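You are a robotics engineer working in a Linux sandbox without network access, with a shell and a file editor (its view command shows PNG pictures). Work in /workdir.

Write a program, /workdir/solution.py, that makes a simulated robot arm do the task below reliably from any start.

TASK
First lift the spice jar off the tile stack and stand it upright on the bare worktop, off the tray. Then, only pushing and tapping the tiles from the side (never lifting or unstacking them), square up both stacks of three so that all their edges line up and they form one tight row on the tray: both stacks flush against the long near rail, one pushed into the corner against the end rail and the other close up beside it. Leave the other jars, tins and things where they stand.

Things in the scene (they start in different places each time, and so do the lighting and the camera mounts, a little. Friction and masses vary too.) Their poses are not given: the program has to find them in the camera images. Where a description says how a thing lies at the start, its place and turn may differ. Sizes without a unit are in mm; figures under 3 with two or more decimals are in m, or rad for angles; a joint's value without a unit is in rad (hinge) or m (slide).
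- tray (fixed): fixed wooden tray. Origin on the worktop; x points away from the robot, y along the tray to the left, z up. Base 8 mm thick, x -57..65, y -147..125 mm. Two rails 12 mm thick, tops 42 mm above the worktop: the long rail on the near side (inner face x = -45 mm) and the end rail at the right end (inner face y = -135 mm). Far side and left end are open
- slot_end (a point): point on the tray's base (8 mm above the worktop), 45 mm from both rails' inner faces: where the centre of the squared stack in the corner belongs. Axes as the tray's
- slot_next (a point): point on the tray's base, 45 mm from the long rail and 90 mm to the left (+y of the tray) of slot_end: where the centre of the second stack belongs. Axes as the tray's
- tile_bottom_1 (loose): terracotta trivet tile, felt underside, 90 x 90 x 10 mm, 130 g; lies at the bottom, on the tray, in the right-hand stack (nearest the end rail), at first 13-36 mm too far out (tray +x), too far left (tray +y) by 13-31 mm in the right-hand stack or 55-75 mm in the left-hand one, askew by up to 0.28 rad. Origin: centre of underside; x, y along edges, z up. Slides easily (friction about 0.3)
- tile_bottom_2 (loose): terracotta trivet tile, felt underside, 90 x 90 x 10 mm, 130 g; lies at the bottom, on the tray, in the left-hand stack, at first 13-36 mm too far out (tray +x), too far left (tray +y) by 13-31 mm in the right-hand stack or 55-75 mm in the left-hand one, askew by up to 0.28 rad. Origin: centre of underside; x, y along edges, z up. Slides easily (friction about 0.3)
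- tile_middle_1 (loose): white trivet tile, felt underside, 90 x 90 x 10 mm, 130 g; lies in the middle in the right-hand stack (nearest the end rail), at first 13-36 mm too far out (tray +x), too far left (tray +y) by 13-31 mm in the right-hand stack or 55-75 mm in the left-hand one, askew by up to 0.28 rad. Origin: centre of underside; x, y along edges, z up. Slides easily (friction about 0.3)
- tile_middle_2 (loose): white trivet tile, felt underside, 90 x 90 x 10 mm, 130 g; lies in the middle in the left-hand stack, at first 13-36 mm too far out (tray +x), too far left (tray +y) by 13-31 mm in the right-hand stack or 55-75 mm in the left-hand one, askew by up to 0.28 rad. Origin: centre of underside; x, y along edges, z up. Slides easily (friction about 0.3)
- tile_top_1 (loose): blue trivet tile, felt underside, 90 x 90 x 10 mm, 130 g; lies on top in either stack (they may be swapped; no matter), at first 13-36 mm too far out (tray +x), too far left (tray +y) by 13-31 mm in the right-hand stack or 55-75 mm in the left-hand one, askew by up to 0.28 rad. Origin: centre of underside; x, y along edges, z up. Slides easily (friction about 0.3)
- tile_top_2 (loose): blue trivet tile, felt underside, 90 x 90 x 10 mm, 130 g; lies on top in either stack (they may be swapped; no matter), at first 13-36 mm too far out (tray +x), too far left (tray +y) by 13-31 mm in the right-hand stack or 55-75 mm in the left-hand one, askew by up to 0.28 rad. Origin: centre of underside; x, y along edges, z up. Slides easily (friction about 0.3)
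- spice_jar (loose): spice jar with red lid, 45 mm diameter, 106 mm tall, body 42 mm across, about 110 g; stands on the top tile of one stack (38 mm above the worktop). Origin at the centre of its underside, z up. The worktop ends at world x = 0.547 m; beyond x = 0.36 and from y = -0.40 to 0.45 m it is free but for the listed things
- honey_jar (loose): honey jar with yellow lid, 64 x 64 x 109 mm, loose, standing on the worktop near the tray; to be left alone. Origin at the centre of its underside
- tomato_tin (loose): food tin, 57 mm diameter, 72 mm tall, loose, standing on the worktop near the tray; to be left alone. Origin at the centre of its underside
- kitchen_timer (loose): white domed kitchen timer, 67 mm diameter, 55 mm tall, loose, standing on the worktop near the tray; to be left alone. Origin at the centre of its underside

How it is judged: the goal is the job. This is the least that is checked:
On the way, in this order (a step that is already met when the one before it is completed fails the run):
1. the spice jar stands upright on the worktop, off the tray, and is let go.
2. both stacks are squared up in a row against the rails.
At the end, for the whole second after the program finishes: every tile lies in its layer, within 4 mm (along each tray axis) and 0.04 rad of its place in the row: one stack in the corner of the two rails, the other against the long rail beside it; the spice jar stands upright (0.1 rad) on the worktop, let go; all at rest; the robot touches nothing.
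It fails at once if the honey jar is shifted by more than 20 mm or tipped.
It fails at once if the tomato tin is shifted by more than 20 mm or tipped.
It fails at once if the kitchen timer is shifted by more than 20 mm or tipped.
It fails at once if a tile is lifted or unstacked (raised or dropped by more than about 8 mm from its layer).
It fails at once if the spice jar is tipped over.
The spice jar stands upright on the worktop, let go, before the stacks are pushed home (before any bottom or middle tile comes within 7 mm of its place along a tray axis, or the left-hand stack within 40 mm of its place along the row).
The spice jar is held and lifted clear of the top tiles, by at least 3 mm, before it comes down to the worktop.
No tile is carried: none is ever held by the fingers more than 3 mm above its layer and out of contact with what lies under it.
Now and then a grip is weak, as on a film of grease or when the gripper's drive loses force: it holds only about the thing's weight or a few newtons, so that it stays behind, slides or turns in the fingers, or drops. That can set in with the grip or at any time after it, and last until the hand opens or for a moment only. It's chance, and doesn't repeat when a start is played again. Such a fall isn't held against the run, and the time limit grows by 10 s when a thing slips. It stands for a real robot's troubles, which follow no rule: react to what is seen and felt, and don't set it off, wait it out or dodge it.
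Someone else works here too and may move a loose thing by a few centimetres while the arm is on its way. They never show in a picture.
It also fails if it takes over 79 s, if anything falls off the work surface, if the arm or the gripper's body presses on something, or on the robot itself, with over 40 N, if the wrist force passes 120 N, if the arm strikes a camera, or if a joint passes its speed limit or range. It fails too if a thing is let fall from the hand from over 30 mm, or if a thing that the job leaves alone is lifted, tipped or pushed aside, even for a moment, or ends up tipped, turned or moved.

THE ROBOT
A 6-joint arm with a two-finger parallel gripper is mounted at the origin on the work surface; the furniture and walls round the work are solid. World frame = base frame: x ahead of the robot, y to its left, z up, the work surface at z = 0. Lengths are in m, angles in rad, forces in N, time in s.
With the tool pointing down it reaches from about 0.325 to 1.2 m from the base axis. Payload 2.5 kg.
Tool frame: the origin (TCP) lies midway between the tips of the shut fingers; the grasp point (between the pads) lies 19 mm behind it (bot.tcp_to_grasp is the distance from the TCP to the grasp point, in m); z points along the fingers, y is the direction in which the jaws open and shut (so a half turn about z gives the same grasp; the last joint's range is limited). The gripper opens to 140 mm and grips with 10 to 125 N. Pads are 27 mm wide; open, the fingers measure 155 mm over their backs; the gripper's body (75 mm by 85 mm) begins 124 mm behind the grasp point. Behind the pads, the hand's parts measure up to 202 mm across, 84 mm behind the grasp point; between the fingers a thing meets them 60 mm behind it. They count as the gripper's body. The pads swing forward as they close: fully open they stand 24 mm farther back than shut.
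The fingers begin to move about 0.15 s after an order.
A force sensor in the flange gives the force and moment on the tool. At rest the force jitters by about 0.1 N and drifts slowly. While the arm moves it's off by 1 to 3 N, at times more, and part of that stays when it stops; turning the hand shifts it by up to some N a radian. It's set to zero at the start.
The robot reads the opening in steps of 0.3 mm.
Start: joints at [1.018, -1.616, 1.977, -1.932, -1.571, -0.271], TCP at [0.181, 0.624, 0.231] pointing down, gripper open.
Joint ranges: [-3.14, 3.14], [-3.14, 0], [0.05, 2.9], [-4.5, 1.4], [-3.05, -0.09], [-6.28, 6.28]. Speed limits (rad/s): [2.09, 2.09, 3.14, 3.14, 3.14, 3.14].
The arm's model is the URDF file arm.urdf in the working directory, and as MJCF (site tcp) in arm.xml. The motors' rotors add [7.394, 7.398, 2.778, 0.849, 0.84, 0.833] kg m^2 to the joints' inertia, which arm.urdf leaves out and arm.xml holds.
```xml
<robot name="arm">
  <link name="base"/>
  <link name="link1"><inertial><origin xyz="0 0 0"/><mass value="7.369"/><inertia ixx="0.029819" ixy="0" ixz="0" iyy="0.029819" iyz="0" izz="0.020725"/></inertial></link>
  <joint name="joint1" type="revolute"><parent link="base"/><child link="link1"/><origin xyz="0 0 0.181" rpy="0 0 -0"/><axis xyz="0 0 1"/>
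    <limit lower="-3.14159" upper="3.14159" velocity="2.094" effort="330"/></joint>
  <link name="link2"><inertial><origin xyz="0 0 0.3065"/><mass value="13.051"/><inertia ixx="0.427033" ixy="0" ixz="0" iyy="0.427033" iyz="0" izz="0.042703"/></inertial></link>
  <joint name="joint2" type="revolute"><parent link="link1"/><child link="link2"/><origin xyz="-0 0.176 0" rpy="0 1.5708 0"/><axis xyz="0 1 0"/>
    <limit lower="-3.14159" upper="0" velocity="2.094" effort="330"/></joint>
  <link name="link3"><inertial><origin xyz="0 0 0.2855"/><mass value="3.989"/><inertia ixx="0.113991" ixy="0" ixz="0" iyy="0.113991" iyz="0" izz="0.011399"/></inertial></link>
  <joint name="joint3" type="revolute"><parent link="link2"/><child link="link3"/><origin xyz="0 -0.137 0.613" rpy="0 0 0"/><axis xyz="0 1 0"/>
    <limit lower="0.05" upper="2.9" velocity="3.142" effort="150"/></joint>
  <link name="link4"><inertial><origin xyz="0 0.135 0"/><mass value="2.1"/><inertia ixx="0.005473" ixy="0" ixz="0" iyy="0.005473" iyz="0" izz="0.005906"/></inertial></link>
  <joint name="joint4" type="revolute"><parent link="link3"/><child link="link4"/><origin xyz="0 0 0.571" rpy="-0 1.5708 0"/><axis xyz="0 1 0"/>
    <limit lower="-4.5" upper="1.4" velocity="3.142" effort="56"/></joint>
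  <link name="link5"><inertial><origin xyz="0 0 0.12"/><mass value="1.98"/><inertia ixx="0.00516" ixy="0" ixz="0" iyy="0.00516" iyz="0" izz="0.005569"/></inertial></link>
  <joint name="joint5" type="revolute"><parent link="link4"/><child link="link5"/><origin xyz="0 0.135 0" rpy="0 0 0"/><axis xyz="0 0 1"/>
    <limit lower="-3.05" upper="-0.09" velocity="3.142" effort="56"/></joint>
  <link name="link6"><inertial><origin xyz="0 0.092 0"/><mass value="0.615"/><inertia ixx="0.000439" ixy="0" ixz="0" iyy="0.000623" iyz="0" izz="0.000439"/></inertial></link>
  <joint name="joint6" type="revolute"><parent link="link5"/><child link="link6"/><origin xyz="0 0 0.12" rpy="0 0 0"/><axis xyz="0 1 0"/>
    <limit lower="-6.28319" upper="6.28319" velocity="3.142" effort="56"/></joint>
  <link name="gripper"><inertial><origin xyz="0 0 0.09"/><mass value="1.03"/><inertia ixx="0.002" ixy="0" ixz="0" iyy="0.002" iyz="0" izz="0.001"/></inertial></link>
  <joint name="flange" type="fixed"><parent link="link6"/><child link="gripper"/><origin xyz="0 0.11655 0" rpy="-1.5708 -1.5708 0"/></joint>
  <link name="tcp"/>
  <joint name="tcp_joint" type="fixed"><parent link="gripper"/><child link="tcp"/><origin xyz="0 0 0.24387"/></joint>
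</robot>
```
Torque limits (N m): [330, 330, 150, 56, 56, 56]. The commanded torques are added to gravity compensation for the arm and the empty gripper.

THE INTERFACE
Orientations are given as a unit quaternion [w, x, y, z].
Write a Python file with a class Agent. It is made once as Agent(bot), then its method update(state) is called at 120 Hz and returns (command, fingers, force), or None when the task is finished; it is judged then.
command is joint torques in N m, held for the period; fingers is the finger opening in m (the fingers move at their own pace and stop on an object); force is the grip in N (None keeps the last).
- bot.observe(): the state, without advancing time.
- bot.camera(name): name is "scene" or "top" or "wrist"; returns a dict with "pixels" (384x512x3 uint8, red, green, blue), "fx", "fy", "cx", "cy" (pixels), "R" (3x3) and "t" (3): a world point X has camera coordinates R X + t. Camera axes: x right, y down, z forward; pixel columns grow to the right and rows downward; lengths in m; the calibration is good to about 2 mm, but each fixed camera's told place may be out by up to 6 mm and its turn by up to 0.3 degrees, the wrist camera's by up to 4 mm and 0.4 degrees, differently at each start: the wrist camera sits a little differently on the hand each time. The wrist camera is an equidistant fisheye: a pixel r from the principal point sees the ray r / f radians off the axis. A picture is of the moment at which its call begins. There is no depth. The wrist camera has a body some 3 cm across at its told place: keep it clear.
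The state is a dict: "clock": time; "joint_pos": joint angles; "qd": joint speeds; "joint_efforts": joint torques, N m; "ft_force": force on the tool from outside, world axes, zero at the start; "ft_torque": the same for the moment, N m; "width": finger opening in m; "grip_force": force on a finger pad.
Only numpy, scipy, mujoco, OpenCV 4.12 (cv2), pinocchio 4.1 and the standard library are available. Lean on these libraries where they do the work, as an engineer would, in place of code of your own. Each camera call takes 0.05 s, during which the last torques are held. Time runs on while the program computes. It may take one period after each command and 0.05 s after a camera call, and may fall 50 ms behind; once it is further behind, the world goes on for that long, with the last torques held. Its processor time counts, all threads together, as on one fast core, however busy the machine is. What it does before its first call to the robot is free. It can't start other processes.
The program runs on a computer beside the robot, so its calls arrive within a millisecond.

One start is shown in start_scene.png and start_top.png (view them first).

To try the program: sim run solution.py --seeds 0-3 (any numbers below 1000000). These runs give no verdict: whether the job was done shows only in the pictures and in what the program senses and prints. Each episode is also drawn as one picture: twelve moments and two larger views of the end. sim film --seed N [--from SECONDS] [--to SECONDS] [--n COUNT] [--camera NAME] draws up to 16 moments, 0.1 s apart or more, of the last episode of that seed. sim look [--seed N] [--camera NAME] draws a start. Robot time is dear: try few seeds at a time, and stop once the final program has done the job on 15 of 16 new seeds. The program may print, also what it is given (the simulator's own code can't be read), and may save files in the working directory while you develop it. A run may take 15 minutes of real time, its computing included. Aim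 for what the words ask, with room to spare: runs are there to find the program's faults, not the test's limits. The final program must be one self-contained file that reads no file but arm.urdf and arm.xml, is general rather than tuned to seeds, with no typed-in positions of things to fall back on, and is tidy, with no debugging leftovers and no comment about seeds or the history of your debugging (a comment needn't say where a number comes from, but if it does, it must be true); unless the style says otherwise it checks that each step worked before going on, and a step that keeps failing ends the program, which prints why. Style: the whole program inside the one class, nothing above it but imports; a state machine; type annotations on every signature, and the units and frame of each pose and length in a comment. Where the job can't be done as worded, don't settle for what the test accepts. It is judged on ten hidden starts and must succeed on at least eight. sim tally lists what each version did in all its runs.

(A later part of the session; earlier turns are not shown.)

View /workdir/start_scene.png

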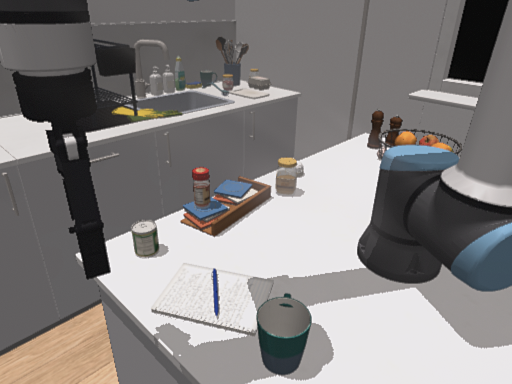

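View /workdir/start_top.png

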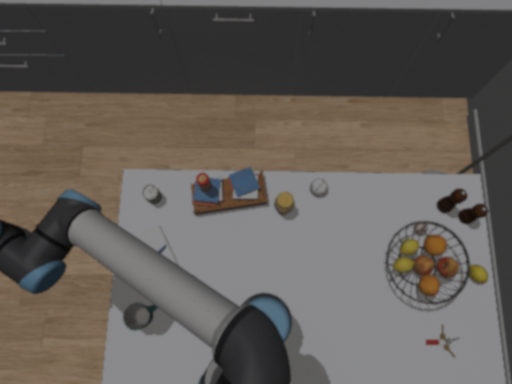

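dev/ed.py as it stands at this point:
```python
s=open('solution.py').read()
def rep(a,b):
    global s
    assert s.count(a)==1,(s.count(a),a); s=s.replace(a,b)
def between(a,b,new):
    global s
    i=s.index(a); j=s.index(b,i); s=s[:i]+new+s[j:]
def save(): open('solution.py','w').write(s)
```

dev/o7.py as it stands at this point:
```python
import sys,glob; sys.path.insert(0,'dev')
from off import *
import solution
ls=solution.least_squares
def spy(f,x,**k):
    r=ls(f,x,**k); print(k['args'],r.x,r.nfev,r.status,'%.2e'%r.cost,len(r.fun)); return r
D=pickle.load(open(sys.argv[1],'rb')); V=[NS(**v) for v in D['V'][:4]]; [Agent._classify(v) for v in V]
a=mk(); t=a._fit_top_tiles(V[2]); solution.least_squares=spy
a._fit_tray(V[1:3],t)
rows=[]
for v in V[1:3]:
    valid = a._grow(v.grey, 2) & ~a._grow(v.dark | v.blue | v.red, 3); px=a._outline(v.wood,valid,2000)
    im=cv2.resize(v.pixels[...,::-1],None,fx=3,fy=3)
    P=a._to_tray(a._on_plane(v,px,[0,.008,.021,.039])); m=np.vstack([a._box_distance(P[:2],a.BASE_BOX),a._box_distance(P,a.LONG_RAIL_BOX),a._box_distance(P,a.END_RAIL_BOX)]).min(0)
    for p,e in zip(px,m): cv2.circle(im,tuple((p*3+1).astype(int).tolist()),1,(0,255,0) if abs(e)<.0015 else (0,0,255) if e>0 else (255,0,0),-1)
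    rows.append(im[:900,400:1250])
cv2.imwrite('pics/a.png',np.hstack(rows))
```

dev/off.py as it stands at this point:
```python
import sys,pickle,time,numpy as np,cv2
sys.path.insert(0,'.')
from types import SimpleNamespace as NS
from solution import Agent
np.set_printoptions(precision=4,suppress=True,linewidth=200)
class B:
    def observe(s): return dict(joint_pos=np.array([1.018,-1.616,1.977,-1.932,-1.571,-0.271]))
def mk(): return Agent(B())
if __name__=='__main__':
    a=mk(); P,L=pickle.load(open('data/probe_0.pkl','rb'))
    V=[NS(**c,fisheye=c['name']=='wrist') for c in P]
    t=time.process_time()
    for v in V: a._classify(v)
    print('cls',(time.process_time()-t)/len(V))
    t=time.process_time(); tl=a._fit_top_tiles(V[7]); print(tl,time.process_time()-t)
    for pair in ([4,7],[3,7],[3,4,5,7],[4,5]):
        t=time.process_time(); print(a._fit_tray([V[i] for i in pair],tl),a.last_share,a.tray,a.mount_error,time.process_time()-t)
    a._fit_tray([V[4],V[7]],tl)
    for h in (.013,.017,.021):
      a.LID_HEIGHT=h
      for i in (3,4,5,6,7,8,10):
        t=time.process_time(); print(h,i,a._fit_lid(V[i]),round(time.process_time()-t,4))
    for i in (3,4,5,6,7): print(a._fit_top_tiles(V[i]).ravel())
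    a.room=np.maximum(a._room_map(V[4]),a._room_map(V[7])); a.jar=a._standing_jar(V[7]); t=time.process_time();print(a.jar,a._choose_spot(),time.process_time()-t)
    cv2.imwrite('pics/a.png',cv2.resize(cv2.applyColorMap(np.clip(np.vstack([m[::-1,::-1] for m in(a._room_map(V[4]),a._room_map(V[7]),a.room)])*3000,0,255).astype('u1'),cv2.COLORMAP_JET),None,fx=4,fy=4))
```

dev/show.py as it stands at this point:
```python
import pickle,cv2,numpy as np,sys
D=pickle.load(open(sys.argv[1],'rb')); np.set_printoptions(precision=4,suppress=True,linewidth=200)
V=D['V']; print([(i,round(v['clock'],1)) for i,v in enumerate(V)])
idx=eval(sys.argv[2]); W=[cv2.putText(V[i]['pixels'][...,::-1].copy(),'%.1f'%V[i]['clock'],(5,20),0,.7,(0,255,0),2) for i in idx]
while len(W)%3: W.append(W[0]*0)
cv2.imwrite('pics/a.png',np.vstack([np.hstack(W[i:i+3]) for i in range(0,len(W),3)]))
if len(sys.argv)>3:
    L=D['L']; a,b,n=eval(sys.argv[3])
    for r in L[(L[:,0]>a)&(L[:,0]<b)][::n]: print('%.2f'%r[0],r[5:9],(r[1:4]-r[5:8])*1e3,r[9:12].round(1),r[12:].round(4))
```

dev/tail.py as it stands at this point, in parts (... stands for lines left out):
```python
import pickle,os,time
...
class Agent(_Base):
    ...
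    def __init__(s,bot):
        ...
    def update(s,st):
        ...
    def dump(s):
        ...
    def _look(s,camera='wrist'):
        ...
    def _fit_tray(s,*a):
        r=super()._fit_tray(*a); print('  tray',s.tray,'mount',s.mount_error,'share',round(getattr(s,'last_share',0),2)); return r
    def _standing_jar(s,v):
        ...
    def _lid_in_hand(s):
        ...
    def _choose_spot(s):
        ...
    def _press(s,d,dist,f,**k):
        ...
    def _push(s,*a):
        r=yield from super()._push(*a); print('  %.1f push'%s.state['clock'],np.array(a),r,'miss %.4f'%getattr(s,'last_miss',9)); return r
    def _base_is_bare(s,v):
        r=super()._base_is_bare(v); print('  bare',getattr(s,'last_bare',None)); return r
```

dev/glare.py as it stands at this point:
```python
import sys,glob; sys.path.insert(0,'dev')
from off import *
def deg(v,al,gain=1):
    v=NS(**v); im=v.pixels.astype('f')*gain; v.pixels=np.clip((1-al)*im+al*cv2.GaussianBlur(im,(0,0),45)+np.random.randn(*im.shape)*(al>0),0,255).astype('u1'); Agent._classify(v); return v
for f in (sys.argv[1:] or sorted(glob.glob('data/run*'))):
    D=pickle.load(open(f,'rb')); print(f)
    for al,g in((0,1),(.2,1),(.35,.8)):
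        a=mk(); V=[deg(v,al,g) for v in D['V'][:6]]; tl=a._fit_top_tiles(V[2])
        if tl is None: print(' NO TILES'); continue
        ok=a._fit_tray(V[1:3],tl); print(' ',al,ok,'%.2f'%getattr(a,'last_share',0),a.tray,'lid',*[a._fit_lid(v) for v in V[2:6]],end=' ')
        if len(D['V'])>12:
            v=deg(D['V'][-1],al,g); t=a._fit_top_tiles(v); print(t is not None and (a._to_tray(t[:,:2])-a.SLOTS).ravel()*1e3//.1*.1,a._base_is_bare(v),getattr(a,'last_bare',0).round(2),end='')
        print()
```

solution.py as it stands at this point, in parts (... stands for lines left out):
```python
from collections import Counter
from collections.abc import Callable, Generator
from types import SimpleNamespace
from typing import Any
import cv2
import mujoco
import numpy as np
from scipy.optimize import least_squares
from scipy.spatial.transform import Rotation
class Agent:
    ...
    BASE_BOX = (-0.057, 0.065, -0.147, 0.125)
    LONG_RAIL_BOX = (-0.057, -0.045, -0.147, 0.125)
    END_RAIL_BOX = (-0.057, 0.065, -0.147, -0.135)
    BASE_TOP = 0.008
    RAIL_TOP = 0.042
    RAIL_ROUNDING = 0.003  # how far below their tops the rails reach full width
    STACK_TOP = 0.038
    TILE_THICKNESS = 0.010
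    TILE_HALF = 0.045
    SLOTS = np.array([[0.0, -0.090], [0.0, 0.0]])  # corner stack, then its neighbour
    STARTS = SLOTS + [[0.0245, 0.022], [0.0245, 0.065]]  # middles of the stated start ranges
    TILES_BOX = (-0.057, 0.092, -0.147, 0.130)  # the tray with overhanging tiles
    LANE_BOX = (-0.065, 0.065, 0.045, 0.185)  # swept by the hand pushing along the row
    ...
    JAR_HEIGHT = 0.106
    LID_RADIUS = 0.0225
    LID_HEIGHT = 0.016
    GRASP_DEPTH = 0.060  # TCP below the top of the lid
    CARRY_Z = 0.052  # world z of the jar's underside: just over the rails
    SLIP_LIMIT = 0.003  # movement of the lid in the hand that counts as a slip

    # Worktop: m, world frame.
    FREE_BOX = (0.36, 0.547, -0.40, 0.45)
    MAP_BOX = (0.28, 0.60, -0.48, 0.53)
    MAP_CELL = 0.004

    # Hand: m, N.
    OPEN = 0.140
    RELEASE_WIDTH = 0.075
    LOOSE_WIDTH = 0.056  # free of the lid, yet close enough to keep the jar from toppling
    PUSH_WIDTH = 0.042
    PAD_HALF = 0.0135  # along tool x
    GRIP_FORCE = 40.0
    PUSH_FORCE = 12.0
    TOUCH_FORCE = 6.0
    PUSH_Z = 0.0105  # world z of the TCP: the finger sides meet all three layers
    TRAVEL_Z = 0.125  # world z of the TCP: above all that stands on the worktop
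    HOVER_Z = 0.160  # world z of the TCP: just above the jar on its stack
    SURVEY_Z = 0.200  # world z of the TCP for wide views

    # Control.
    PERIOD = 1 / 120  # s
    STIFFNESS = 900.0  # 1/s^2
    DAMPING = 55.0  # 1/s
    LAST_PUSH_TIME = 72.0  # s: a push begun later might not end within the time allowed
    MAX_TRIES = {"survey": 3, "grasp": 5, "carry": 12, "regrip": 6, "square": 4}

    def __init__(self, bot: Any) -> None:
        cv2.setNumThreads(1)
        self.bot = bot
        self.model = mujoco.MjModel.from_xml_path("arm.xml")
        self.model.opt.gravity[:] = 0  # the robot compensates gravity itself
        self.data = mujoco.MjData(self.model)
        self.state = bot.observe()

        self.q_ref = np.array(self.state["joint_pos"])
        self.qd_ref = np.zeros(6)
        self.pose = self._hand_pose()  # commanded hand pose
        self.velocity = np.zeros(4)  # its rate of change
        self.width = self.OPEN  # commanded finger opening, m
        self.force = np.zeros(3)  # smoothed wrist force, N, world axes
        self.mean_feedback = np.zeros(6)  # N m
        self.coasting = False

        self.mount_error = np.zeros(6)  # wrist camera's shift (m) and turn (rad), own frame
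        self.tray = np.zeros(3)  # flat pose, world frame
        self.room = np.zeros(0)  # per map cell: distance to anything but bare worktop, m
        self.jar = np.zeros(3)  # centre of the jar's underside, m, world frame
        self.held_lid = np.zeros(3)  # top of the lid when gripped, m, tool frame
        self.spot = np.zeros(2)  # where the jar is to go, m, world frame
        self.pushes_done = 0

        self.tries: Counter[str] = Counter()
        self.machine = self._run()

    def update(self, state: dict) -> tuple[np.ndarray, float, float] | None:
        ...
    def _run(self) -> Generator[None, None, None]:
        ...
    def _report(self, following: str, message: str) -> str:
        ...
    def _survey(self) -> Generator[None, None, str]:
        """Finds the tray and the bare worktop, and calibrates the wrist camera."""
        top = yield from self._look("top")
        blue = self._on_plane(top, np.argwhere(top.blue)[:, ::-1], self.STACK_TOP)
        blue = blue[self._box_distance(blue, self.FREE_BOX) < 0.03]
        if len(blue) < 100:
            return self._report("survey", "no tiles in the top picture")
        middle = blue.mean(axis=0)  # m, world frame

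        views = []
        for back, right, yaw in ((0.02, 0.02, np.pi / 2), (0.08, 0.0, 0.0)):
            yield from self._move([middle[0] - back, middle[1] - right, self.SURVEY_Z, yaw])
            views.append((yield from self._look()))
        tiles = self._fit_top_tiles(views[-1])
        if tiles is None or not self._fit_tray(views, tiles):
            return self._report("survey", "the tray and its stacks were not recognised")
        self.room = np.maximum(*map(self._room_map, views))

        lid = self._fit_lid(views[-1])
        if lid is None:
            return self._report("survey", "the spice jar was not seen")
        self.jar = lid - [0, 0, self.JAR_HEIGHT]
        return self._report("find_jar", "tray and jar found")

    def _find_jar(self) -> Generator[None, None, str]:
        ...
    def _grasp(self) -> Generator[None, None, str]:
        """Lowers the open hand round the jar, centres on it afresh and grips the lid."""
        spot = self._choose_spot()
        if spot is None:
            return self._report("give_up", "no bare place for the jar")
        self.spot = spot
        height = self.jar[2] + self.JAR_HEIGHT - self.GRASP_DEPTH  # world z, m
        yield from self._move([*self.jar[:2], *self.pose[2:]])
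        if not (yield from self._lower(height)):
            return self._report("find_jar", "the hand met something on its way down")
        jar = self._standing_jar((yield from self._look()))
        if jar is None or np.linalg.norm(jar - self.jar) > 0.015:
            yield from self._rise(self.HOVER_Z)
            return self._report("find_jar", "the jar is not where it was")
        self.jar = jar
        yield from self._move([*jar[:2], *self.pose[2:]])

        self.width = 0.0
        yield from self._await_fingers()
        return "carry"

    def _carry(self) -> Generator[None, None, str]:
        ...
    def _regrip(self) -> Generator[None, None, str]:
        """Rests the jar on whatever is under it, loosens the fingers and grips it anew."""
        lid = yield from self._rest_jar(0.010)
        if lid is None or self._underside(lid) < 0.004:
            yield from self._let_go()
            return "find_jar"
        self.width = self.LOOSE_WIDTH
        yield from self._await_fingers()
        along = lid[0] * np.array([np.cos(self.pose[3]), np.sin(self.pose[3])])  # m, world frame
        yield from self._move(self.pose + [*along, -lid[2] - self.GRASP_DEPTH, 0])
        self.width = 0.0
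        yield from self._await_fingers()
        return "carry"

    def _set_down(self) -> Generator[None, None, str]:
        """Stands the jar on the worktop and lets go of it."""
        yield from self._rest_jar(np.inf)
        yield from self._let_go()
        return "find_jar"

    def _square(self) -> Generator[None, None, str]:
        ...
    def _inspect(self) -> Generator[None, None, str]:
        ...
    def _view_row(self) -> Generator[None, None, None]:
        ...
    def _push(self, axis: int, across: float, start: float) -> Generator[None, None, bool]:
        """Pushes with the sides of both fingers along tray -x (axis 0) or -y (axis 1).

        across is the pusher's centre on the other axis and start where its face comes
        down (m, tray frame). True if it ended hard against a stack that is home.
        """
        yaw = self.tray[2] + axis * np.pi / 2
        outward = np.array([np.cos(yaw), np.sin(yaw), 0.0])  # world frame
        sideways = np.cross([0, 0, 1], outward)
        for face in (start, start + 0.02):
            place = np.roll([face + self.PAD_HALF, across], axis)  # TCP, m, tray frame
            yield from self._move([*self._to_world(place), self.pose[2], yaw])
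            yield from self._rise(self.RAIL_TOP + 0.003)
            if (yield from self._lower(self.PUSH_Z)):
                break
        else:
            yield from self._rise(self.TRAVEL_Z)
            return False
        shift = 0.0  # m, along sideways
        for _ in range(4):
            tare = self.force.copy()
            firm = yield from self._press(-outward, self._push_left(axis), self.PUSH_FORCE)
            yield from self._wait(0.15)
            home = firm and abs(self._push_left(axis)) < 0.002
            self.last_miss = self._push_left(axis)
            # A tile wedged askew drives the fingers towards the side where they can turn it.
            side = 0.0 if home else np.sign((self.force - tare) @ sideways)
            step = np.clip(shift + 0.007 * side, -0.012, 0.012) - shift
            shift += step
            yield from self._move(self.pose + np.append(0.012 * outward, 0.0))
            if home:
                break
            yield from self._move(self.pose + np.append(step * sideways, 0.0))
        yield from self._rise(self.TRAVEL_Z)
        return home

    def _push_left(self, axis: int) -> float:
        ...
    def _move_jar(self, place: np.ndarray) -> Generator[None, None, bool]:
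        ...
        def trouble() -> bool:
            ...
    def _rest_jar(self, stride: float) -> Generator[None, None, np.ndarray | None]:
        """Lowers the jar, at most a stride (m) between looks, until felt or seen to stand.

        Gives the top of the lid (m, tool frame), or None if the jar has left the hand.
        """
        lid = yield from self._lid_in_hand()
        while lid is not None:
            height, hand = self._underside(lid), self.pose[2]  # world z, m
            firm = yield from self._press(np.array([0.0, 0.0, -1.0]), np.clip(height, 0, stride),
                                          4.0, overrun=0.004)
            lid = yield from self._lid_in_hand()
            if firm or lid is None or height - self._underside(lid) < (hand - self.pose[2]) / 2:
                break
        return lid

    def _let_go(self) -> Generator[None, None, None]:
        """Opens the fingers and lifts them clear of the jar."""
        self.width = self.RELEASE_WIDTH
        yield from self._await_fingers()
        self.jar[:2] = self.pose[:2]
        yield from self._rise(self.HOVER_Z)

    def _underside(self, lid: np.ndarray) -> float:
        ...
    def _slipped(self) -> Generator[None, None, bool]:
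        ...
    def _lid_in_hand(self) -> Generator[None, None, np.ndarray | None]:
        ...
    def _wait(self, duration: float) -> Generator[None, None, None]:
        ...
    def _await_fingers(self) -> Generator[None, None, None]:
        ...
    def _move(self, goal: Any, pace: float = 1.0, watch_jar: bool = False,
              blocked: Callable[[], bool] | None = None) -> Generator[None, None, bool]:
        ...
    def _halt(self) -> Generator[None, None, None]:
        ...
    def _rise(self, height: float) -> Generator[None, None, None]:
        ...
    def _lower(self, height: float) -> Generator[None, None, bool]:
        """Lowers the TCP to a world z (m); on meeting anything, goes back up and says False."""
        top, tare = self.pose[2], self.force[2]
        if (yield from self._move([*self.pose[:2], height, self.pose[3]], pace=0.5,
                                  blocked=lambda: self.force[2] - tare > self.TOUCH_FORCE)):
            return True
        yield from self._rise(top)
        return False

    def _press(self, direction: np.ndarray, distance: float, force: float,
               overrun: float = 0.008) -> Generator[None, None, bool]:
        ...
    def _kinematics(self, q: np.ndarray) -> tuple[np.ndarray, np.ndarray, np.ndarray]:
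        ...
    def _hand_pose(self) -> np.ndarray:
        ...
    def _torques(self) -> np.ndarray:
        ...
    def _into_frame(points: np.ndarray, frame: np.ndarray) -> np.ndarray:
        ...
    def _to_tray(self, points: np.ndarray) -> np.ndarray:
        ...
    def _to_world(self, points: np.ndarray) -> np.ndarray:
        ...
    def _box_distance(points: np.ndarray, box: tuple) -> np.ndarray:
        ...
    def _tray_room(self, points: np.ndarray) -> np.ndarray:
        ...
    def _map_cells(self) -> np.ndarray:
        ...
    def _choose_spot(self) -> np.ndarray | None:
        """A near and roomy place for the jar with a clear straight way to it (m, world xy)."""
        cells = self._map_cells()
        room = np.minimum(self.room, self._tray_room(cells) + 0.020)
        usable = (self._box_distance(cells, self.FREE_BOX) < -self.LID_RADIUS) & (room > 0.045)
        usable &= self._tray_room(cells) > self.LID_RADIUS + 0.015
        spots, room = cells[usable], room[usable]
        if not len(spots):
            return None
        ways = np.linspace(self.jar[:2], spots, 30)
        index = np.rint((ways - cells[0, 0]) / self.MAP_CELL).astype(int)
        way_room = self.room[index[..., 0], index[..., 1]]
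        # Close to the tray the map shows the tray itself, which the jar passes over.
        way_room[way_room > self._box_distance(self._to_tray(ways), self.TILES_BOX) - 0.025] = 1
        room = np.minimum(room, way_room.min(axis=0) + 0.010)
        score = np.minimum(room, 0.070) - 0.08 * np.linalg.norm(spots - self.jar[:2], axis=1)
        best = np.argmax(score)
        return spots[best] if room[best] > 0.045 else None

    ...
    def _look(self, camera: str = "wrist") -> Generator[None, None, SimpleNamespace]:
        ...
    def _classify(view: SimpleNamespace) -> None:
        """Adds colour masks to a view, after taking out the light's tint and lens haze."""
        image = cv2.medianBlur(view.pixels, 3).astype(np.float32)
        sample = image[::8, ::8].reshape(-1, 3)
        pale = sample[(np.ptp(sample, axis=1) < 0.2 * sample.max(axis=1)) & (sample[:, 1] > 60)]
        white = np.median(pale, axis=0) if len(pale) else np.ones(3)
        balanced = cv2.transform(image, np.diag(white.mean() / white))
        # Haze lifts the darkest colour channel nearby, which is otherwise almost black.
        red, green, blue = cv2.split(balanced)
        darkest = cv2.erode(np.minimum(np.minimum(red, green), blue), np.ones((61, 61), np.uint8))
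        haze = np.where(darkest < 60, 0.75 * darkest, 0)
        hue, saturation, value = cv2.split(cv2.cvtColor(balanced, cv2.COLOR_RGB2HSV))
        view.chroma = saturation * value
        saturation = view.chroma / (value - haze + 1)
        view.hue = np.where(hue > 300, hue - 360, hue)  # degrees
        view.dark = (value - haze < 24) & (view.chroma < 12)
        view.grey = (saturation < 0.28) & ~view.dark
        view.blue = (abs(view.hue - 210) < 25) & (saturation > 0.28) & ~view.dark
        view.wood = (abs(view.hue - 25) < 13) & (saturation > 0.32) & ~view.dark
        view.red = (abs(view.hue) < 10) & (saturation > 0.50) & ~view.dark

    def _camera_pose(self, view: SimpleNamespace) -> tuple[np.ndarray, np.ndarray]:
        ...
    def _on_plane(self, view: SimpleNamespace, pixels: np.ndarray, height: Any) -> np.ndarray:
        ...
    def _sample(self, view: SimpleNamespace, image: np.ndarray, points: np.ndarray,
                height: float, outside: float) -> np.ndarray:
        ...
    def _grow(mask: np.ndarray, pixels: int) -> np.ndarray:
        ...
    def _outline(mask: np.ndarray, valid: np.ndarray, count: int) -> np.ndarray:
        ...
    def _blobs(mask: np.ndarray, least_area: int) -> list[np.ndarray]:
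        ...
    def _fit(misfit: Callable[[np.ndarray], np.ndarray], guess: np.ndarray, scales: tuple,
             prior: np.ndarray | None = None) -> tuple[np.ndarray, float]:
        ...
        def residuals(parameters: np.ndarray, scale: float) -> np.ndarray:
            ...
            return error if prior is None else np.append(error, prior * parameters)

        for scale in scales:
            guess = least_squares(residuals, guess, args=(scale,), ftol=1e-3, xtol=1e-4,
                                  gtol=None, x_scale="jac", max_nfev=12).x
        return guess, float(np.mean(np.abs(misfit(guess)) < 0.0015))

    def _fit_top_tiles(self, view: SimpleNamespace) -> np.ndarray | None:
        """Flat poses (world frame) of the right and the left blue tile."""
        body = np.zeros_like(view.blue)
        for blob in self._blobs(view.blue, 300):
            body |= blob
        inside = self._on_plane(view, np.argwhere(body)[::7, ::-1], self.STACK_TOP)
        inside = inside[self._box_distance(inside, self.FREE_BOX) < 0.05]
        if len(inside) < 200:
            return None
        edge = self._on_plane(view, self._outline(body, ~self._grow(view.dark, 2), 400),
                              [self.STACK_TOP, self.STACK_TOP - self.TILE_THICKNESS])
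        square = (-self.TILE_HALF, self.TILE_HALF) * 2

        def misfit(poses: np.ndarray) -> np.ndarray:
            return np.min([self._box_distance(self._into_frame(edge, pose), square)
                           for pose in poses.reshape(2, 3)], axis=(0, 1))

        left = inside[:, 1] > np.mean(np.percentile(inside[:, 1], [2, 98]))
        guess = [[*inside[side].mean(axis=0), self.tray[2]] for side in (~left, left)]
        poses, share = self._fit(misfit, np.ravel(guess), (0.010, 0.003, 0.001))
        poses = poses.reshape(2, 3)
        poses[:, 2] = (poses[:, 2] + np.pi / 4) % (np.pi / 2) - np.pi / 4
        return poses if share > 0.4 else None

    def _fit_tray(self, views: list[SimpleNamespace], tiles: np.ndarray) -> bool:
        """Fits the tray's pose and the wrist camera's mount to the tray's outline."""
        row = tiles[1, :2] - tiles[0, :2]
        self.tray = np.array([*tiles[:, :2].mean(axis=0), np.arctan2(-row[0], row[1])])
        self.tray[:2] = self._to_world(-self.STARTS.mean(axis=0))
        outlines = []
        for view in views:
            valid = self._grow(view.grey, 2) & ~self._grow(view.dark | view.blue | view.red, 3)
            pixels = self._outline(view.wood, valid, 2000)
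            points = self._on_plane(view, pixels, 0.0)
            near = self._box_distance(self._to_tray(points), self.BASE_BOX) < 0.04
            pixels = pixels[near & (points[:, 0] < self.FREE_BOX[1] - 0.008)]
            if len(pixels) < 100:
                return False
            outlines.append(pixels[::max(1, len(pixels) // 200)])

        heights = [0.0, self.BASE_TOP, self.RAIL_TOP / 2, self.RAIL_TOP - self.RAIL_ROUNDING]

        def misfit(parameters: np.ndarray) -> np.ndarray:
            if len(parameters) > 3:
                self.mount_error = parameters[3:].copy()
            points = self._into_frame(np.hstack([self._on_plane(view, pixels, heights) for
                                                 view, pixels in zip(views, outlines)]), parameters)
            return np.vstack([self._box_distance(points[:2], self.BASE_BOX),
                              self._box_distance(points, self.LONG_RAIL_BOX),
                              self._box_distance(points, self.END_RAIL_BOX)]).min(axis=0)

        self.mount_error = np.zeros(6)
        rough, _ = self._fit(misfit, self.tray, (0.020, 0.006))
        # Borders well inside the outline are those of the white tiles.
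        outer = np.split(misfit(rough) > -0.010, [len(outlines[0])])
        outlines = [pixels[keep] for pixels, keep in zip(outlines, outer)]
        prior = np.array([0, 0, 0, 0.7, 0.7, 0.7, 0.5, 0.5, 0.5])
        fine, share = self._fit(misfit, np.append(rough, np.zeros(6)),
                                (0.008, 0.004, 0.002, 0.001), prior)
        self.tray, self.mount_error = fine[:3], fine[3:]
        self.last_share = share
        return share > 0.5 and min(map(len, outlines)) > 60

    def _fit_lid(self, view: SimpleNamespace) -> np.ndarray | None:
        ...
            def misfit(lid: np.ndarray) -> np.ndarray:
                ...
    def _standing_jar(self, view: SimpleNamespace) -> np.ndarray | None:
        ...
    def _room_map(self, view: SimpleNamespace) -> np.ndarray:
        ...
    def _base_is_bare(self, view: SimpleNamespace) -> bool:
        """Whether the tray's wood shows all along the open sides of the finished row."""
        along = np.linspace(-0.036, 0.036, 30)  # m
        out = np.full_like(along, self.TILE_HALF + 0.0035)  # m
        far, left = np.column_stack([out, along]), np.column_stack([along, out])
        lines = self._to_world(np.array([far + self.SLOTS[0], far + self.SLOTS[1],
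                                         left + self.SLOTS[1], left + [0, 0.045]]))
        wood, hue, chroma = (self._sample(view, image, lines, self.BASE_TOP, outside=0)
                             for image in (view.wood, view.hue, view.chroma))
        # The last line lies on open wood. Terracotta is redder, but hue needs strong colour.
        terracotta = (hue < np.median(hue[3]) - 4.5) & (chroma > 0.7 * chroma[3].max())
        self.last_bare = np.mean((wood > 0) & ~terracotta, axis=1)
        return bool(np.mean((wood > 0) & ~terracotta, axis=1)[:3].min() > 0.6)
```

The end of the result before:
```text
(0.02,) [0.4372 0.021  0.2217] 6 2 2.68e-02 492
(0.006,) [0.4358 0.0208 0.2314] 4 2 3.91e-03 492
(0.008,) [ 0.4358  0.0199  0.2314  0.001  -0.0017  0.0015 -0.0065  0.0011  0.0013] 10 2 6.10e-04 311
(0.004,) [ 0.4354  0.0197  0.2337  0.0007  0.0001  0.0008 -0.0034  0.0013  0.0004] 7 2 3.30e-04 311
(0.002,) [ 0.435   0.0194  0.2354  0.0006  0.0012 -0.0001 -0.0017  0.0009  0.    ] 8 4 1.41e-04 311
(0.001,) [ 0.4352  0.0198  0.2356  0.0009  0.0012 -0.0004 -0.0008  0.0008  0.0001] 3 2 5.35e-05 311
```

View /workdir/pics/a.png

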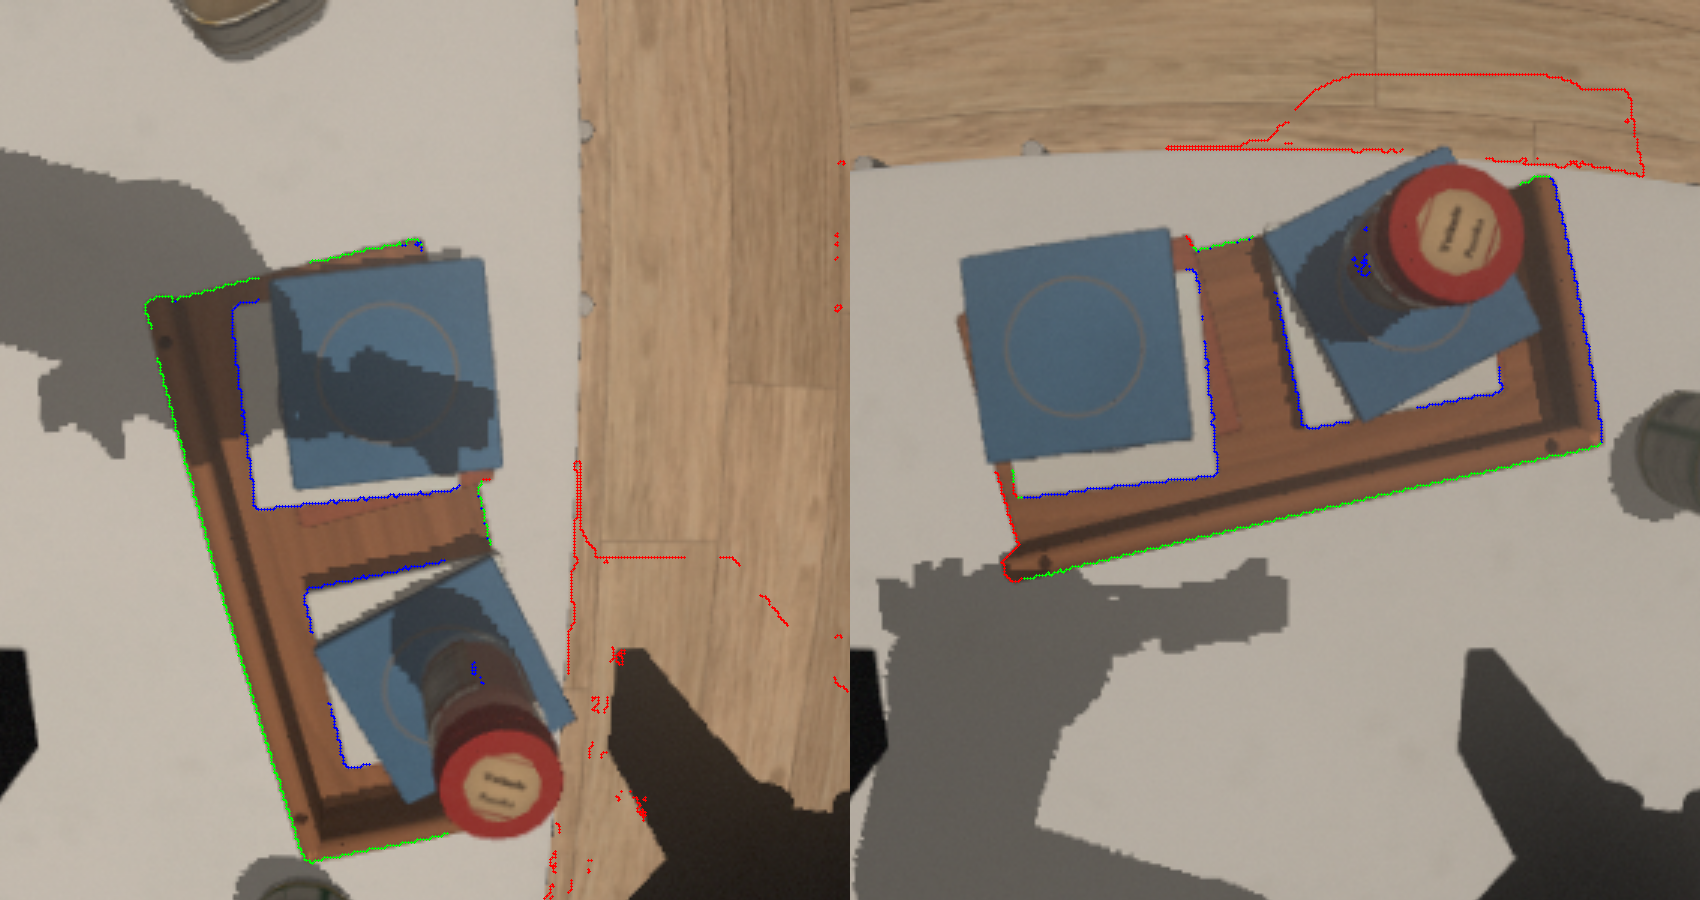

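```bash
cd /workdir; python - <<'E'
import sys; sys.path.insert(0,'dev')
from ed import *
rep("""            outlines.append(pixels[::max""","""            # On the tray's outline, unlike round a white tile, the wood lies on the inner side.
            inward = pixels.mean(axis=0) - pixels
            inner = pixels + 3 * inward / np.linalg.norm(inward, axis=1, keepdims=True)
            pixels = pixels[view.wood[tuple(np.rint(inner).astype(int).T[::-1])]]
            outlines.append(pixels[::max""")
rep("""        rough, _ = self._fit(misfit, self.tray, (0.020, 0.006))
        # Borders well inside the outline are those of the white tiles.
        outer = np.split(misfit(rough) > -0.010, [len(outlines[0])])
""","""        rough, _ = self._fit(misfit, self.tray, (0.015, 0.005))
        outer = np.split(misfit(rough) > -0.020, [len(outlines[0])])
""")
rep("(0.008, 0.004, 0.002, 0.001), prior)","(0.006, 0.002, 0.001), prior)")
rep("share > 0.5 and min","share > 0.65 and min")
save()
E
OMP_NUM_THREADS=1 python dev/glare.py | cut -c1-48,150-260
```

```text
data/run_421_192.pkl
  0 True 0.96 [0.4206 0.1917 0.1728] lid [0.4661-0.4] True [1. 1. 1. 1.]
  0.2 True 0.95 [0.4207 0.1915 0.1718] lid [0.46  -0.8] True [1. 1. 1. 1.]
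 NO TILES
data/run_435_19.pkl
  0 True 0.79 [0.4351 0.0196 0.235 ] lid [ 0.488
  0.2 True 0.65 [0.4395 0.0239 0.2346] lid [ 0.4
 NO TILES
data/run_437_127.pkl
  0 True 0.87 [ 0.4365  0.1267 -0.0725] lid [0.4.3  0.8] True [1. 1. 1. 1.]
  0.2 True 0.83 [ 0.4367  0.1266 -0.0726] lid [0-0.4  0.2] True [1. 1. 1. 1.]
  0.35 True 0.89 [ 0.4368  0.1266 -0.0732] lid [ -0.3  0.1] True [1. 1. 1. 1.]
data/run_438_25.pkl
  0 True 0.95 [0.4379 0.0247 0.2349] lid [ 0.4933 -0.5  0.   0. ] True [1. 1. 1. 1.]
  0.2 True 0.68 [0.4393 0.0238 0.2357] lid [ 0.43.5  0.4 -3.3  0. ] False [0.97 0.57 0.93 1.  ]
  0.35 True 0.71 [0.4443 0.0205 0.2344] lid [ 0.alse False [0.  0.3 0.9 1. ]
data/run_443_12.pkl
  0 True 0.89 [ 0.4427  0.0121 -0.092 ] lid [ 0. 0.1 -0.4  0.  -0.9] True [1. 1. 1. 1.]
  0.2 True 0.86 [ 0.4426  0.012  -0.0917] lid [  [ 0.  -0.6 -0.1 -0.8] True [1. 1. 1. 1.]
  0.35 True 0.82 [ 0.4429  0.0121 -0.0927] lid [] [-0.2 -0.8 -0.3 -1.2] True [1. 1. 1. 1.]
data/run_448_110.pkl
  0 True 0.94 [0.4479 0.1092 0.1031] lid [0.4797-0.4] True [1. 1. 1. 1.]
  0.2 True 0.95 [0.448  0.1091 0.1027] lid [0.47  -0.4] True [1. 1. 1. 1.]
  0.35 True 0.88 [0.4481 0.1089 0.1027] lid [0.4.1 -0.4] True [1. 1. 1. 1.]
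data/run_458_0.pkl
  0 True 0.93 [ 0.4584 -0.0003  0.0237] lid [0.4.2  0. ] True [1. 1. 1. 1.]
  0.2 True 0.92 [ 0.4584 -0.0002  0.0245] lid [0-0.3  0. ] True [1. 1. 1. 1.]
 NO TILES
```

```bash
cd /workdir; python dev/o7.py data/run_435_19.pkl; python dev/o7.py data/run_438_25.pkl
```

```text
(0.015,) [0.4346 0.0255 0.2351] 4 2 1.55e-02 581
(0.005,) [0.4358 0.0209 0.2328] 8 2 2.46e-03 581
(0.006,) [ 0.4349  0.0194  0.2327  0.0005  0.0011  0.0002 -0.0023  0.0011  0.0016] 12 4 5.65e-04 449
(0.002,) [ 0.4349  0.0194  0.2334  0.0005  0.0011  0.     -0.0022  0.0011  0.0013] 7 2 1.64e-04 449
(0.001,) [ 0.4351  0.0196  0.235   0.0008  0.0016  0.     -0.0009  0.0008 -0.    ] 6 2 6.52e-05 449
(0.015,) [0.4347 0.0248 0.2353] 4 2 1.60e-02 587
(0.005,) [0.4357 0.021  0.2329] 6 2 2.52e-03 587
(0.006,) [ 0.4379  0.0246  0.235   0.0028 -0.0013 -0.0026  0.0037  0.0031  0.0007] 7 2 3.27e-04 451
(0.002,) [ 0.4379  0.0247  0.235   0.0028 -0.0014 -0.0025  0.0034  0.0031  0.0007] 3 4 8.21e-05 451
(0.001,) [ 0.4379  0.0247  0.2349  0.0029 -0.0016 -0.0025  0.003   0.0029  0.0006] 3 2 4.42e-05 451
```

```bash
cd /workdir; python - <<'E'
import sys; sys.path.insert(0,'dev')
from ed import *
rep("self.tray, (0.015, 0.005))","self.tray, (0.015,))")
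rep("misfit(rough) > -0.020","misfit(rough) > -0.022")
rep("(0.006, 0.002, 0.001), prior)","(0.015, 0.006, 0.002, 0.001), prior)")
save()
E
OMP_NUM_THREADS=1 python dev/glare.py | cut -c1-42,150-260; python - <<'E'
import sys,glob; sys.path.insert(0,'dev')
from off import *
def deg(v,al,gain=1):
    v=NS(**v); im=v.pixels.astype('f')*gain; v.pixels=np.clip((1-al)*im+al*cv2.GaussianBlur(im,(0,0),45)+np.random.randn(*im.shape)*(al>0),0,255).astype('u1'); Agent._classify(v); return v
R=[]
for f in ('421_192','438_25','458_0'):
  r=[]
  for al,g in ((0,1),(.2,1),(.35,.8)):
    v=deg(pickle.load(open(f'data/run_{f}.pkl','rb'))['V'][2],al,g)
    m=np.zeros_like(v.pixels); m[v.wood]=(0,128,255); m[v.blue]=(255,0,0); m[v.red]=(0,0,255); m[v.grey]=(128,128,128); m[v.dark]=(0,80,0)
    r.append(np.hstack([v.pixels[20:230,130:420,::-1],m[20:230,130:420]]))
  R.append(np.hstack(r))
cv2.imwrite('pics/a.png',np.vstack(R))
E
```

View /workdir/pics/a.png

```text
data/run_421_192.pkl
  0 True 0.96 [0.4206 0.1917 0.1728] lid [-0.4] True [1. 1. 1. 1.]
  0.2 True 0.98 [0.4207 0.1915 0.1717] lid1 -0.8] True [1. 1. 1. 1.]
 NO TILES
data/run_435_19.pkl
  0 True 0.95 [0.4379 0.0248 0.2346] lid [
  0.2 True 0.69 [0.438  0.0246 0.2336] lid
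 NO TILES
data/run_437_127.pkl
  0 True 0.86 [ 0.4365  0.1267 -0.0725] li.3  0.8] True [1. 1. 1. 1.]
  0.2 True 0.83 [ 0.4366  0.1267 -0.0729] -0.4  0.3] True [1. 1. 1. 1.]
  0.35 True 0.88 [ 0.437   0.1267 -0.0731] -0.3 -0.4] True [1. 1. 1. 1.]
data/run_438_25.pkl
  0 True 0.94 [0.4379 0.0247 0.2349] lid [3 -0.5  0.   0. ] True [1. 1. 1. 1.]
  0.2 True 0.72 [0.4386 0.024  0.2378] lid2.9  0.3 -2.6  0.1] True [1.   0.73 0.97 1.  ]
 NO TILES
data/run_443_12.pkl
  0 True 0.89 [ 0.4427  0.0121 -0.092 ] li 0.1 -0.4  0.  -0.9] True [1. 1. 1. 1.]
  0.2 True 0.83 [ 0.4427  0.012  -0.0926]  [ 0.  -0.7 -0.1 -1. ] True [1. 1. 1. 1.]
  0.35 True 0.86 [ 0.4429  0.0122 -0.0923]] [-0.2 -0.6 -0.2 -1.3] True [1. 1. 1. 1.]
data/run_448_110.pkl
  0 True 0.94 [0.4479 0.1092 0.1031] lid [-0.4] True [1. 1. 1. 1.]
  0.2 True 0.96 [0.448  0.1092 0.1035] lid1 -0.5] True [1. 1. 1. 1.]
  0.35 True 0.90 [0.4482 0.109  0.103 ] li.2 -0.5] True [1. 1. 1. 1.]
data/run_458_0.pkl
  0 True 0.93 [ 0.4584 -0.0003  0.0237] li.2  0. ] True [1. 1. 1. 1.]
  0.2 True 0.91 [ 0.4583 -0.0004  0.0239] -0.3  0.1] True [1. 1. 1. 1.]
 NO TILES
```

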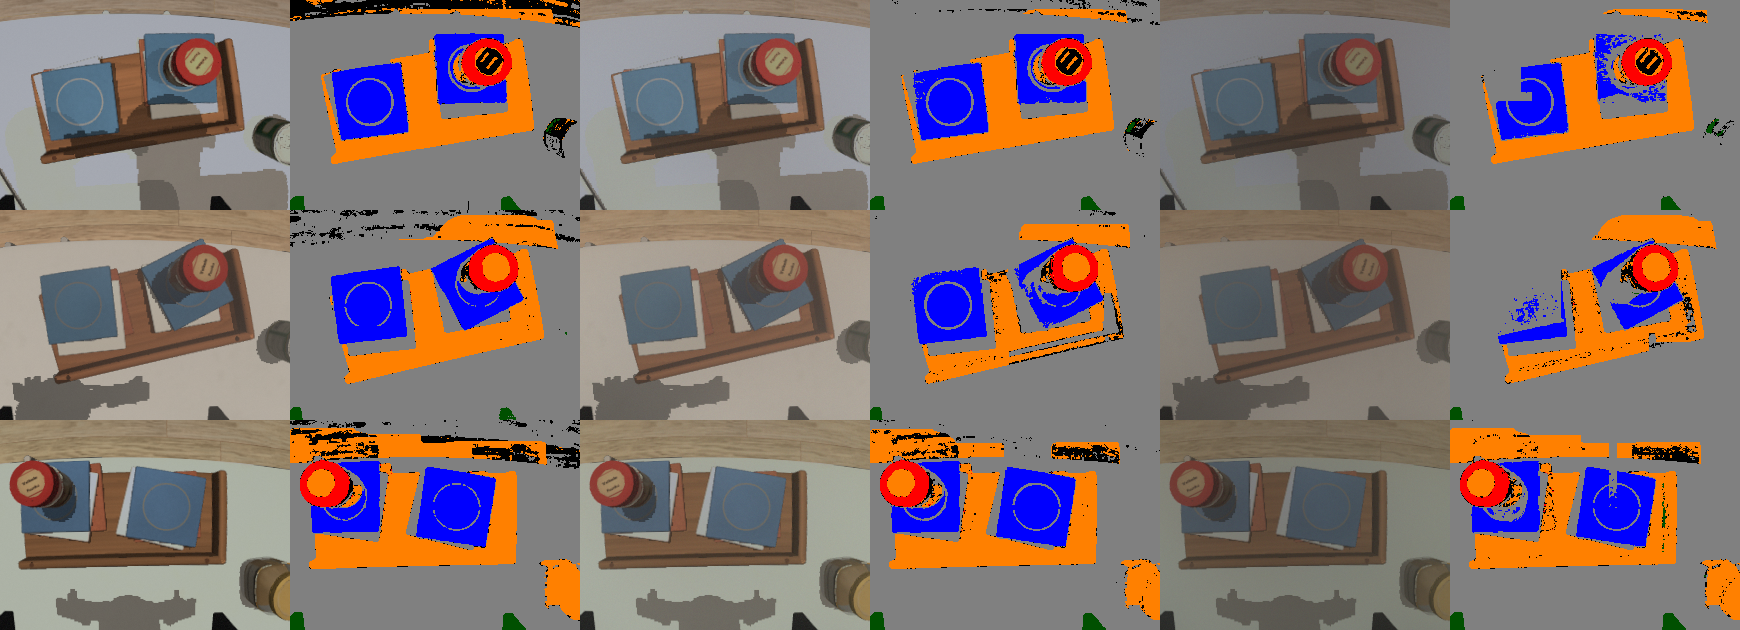

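```bash
cd /workdir; python - <<'E'
import sys; sys.path.insert(0,'dev')
from ed import *
rep('''        view.blue = (abs(view.hue - 210) < 25) & (saturation > 0.28) & ~view.dark
''','''        bluish = (abs(view.hue - 210) < 25) & (saturation > 0.2) & ~view.dark
        typical = np.median(saturation[bluish]) if bluish.any() else 0.0
        view.blue = bluish & (saturation > min(0.6 * typical, 0.28))
''')
rep('''    def _fit_top_tiles(self, view: SimpleNamespace) -> np.ndarray | None:
        """Flat poses (world frame) of the right and the left blue tile."""''','''    def _fit_top_tiles(self, view: SimpleNamespace, least_share: float = 0.4) -> np.ndarray | None:
        """Flat poses (world frame) of the right and left blue tile, if enough border fits."""''')
rep("poses if share > 0.4 else","poses if share > least_share else")
rep("for blob in self._blobs(view.blue, 300):","for blob in self._blobs(view.blue, 200):")
rep("tiles = self._fit_top_tiles(views[-1])\n","tiles = self._fit_top_tiles(views[-1], least_share=0.1)  # the jar hides much of one\n")
rep('''        middle = blue.mean(axis=0)  # m, world frame
''','''        aside = (0.0, -0.07, 0.07)[self.tries["survey"] - 1]  # m: each try looks from elsewhere
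        middle = blue.mean(axis=0) + [0, aside]  # m, world frame
''')
rep('''        top = yield from self._look("top")
        blue = self._on_plane(top, np.argwhere(top.blue)[:, ::-1], self.STACK_TOP)
        blue = blue[self._box_distance(blue, self.FREE_BOX) < 0.03]
        if len(blue) < 100:
            return self._report("survey", "no tiles in the top picture")
''','''        if self.stacks is None:
            top = yield from self._look("top")
            blue = self._on_plane(top, np.argwhere(top.blue)[:, ::-1], self.STACK_TOP)
            blue = blue[self._box_distance(blue, self.FREE_BOX) < 0.03]
            if len(blue) < 100:
                return self._report("survey", "no tiles in the top picture")
            self.stacks = blue.mean(axis=0)
''')
rep("middle = blue.mean(axis=0) + [0, aside]","middle = self.stacks + [0, aside]")
rep('''        self.tray = np.zeros(3)  # flat''','''        self.stacks: np.ndarray | None = None  # rough middle of the tiles, m, world xy
        self.tray = np.zeros(3)  # flat''')
rep('''self.room = np.zeros(0)  # per map cell: distance to anything but bare worktop, m''','''self.room = np.zeros(self._map_cells().shape[:2])  # bare worktop round each cell, m''')
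rep("self.room = np.maximum(*map(self._room_map, views))","self.room = np.max([self.room, *map(self._room_map, views)], axis=0)")
rep('''self._report("give_up", "no bare place for the jar")''','''self._report("survey", "no bare place for the jar was seen")''')
rep('''    RELEASE_WIDTH = 0.075
    LOOSE_WIDTH = 0.056  # free of the lid, yet close enough to keep the jar from toppling
''','''    LOOSE_WIDTH = 0.058  # free of the lid, yet close enough to keep the jar from toppling
''')
rep("self.width = self.RELEASE_WIDTH","self.width = self.LOOSE_WIDTH")
rep('''        yield from self._move([*self.jar[:2], *self.pose[2:]])
        if not (yield''','''        if self.jar[2] < self.STACK_TOP:  # lower down, wide fingers might meet other things
            self.width = self.OPEN / 2
        yield from self._move([*self.jar[:2], *self.pose[2:]])
        yield from self._await_fingers()
        if not (yield''')
rep('''        yield from self._rest_jar(np.inf)
''','''        lid = yield from self._rest_jar(np.inf)
        if lid is not None and self._underside(lid) > 0.010:
            return self._report("set_down", "the jar stopped above the worktop")
''')
rep('''"regrip": 6, "square": 4}''','''"regrip": 6, "set_down": 4, "square": 4}''')
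rep('''        top, tare = self.pose[2]''','''        yield from self._wait(0.08)
        top, tare = self.pose[2]''')
rep("4.0, overrun=0.004","self.TOUCH_FORCE, overrun=0.004")
rep("TOUCH_FORCE = 6.0","TOUCH_FORCE = 5.0")
rep("(room > 0.045)","(room > self.LEAST_ROOM)"); rep("room[best] > 0.045","room[best] > self.LEAST_ROOM")
rep("    MAP_CELL = 0.004\n","    MAP_CELL = 0.004\n    LEAST_ROOM = 0.044  # radius of bare worktop that the jar and loosened fingers need\n")
rep("            self.last_miss = self._push_left(axis)\n","")
rep("        self.last_share = share\n","")
rep("        self.last_bare = np.mean((wood > 0) & ~terracotta, axis=1)\n","")
save()
t=open('dev/tail.py').read()
t=t.replace(""",'share',round(getattr(s,'last_share',0),2))""",")").replace(""",'miss %.4f'%getattr(s,'last_miss',9))""",")").replace("getattr(s,'last_bare',None)","r")
open('dev/tail.py','w').write(t)
t=open('dev/glare.py').read().replace("a._fit_top_tiles(V[2])","a._fit_top_tiles(V[2],.1)").replace(",getattr(a,'last_bare',0).round(2)","")
open('dev/glare.py','w').write(t)
E
OMP_NUM_THREADS=1 python dev/glare.py | cut -c1-42,150-260
cat > dev/inject.py <<'E'

_Log=Agent
class Agent(_Log):
    """Test only: lets the fingers gape by 2 mm from a chosen place in the carry until the hand opens."""
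    fired=False; gape=False
    def update(s,st):
        r=super().update(st)
        if r is None: return r
        if s.tries['square']: s.dump(); return None
        if not s.fired and s.tries['carry'] and s.width==0 and abs(s.velocity[1])>.02 and WHERE(s._to_tray(s.pose[:2])):
            s.fired=s.gape=True; s.t0=st['clock']; print('INJECT',st['clock'],s._to_tray(s.pose[:2]))
        if s.gape and s.width>0: s.gape=False
        return (r[0],0.047,r[2]) if s.gape else r
E
(cat solution.py dev/tail.py dev/inject.py; echo "WHERE=lambda p:p[1]<-0.095") > dev/inj1.py
(cat solution.py dev/tail.py dev/inject.py; echo "WHERE=lambda p:p[1]<0.045") > dev/inj2.py
sim run dev/inj1.py --seeds 8; sim run dev/inj2.py --seeds 17
```

```text
data/run_421_192.pkl
  0 True 0.00 [0.4206 0.1917 0.1728] lid [-0.4] True
  0.2 True 0.00 [0.4207 0.1915 0.1719] lid2 -0.4] True
  0.35 True 0.00 [0.4209 0.1913 0.1717] li.2 -0.7] True
data/run_435_19.pkl
  0 True 0.00 [0.4379 0.0247 0.2345] lid [
  0.2 False 0.00 [0.4395 0.0238 0.2359] li
  0.35 True 0.00 [0.438  0.0248 0.2334] li
data/run_437_127.pkl
  0 True 0.00 [ 0.4365  0.1267 -0.0725] li.3  0.8] True
  0.2 True 0.00 [ 0.4367  0.1266 -0.0726] -0.4  0.3] True
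  0.35 True 0.00 [ 0.4369  0.1266 -0.0732]
data/run_438_25.pkl
  0 True 0.00 [0.4379 0.0247 0.2349] lid [3 -0.5 -0.1  0. ] True
  0.2 False 0.00 [0.4394 0.0238 0.2349] li-2.3 -0.6 -2.4 -0.2] False
  0.35 True 0.00 [0.4381 0.0243 0.234 ] li-0.4  0.1 -0.7  0.3] False
data/run_443_12.pkl
  0 True 0.00 [ 0.4427  0.0121 -0.092 ] li 0.1 -0.4  0.  -0.9] True
  0.2 True 0.00 [ 0.4428  0.0121 -0.0915]  [ 0.  -0.6 -0.1 -1. ] True
  0.35 True 0.00 [ 0.4427  0.012  -0.0918]] [-0.2 -0.7 -0.2 -1.1] True
data/run_448_110.pkl
  0 True 0.00 [0.4479 0.1092 0.1031] lid [-0.4] True
  0.2 True 0.00 [0.448  0.109  0.1028] lid  -0.3] True
  0.35 True 0.00 [0.4482 0.1089 0.1022] li.2 -0.5] True
data/run_458_0.pkl
  0 True 0.00 [ 0.4584 -0.0003  0.0237] li.2  0. ] True
  0.2 True 0.00 [ 0.4583 -0.0002  0.0247] -0.2  0. ] True
  0.35 True 0.00 [ 0.4584 -0.0003  0.0249] -0.2 -0.1] True
seed 8: ran (16.79 s, 0.08 s of it while the program computed)
  peaks (forces smoothed over 0.04 s; joint_speed as a share of its limit): {'wrist_N': 7.78, 'joint_speed': 0.74}
  printed:
      tray [0.4206 0.1916 0.1725] mount [ 0.0008 -0.0011 -0.0017  0.0017  0.001   0.0003]
      3.6 s: tray and jar found -> find_jar
      4.4 jar [0.466  0.1279 0.038 ] lid [0.4657 0.1279 0.1431]
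      spot [ 0.476 -0.032] [ 0.0162 -0.2298] room 0.064
      5.7 jar [0.4658 0.1285 0.038 ] lid [0.466  0.1285 0.1443]
      6.70 inhand [ 0.0008 -0.001  -0.0613] w 0.0434 g 39.6
    INJECT 7.6083 [ 0.0308 -0.096 ]
      7.9 s: the grip gave on the way -> carry
      8.07 inhand [ 0.0007 -0.0003 -0.0525] w 0.0469 g 0.0
      8.51 inhand [ 0.0006  0.     -0.0431] w 0.0469 g 0.0
      8.5 s: the jar does not rise with the hand -> regrip
      setdown False exp 0.0100 got 0.0142
      9.91 inhand [ 0.0008  0.0001 -0.0576] w 0.0469 g 0.0
      10.78 inhand [ 0.0003 -0.001  -0.0603] w 0.0434 g 39.7
      setdown True exp 0.0515 got 0.0503
      15.5 jar [ 0.4757 -0.0317  0.    ] lid [ 0.4742 -0.0318  0.1012]
     15.5 s: the jar stands upright on the worktop -> square
    data/run_421_192.pkl
seed 8 drawn, picture: /workdir/pics/film_10_8.png
1 run
seed 17: ran (18.57 s, 0.05 s of it while the program computed)
  peaks (forces smoothed over 0.04 s; joint_speed as a share of its limit): {'wrist_N': 5.64, 'joint_speed': 0.7}
  printed:
      tray [ 0.4584 -0.0004  0.0236] mount [ 0.0007  0.0013  0.0001 -0.0003  0.0006  0.    ]
      4.3 s: tray and jar found -> find_jar
      5.2 jar [0.4993 0.0693 0.038 ] lid [0.4993 0.0693 0.1439]
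      spot [ 0.476 -0.24 ] [ 0.0119 -0.2399] room 0.064
      6.5 jar [0.499  0.0697 0.038 ] lid [0.4999 0.0696 0.1458]
      7.44 inhand [ 0.0012 -0.0007 -0.0622] w 0.0434 g 39.7
    INJECT 8.375 [0.0398 0.0447]
      8.7 s: the grip gave on the way -> carry
      8.82 inhand [-0.0003  0.0005 -0.0499] w 0.0469 g 0.1
      9.31 inhand [-0.0003  0.0006 -0.0377] w 0.0469 g 0.1
      9.3 s: the jar does not rise with the hand -> regrip
      setdown False exp 0.0100 got 0.0141
      10.71 inhand [-0.0001  0.0007 -0.0521] w 0.0469 g 0.1
      11.63 inhand [ 0.0001 -0.0007 -0.0601] w 0.0434 g 39.3
      setdown True exp 0.0502 got 0.0493
      15.68 inhand [-0.     -0.0008 -0.0597] w 0.0434 g 39.9
      17.3 jar [ 0.4753 -0.2397  0.    ] lid [ 0.4745 -0.2396  0.1033]
     17.3 s: the jar stands upright on the worktop -> square
    data/run_458_0.pkl
seed 17 drawn, picture: /workdir/pics/film_11_17.png
1 run
```

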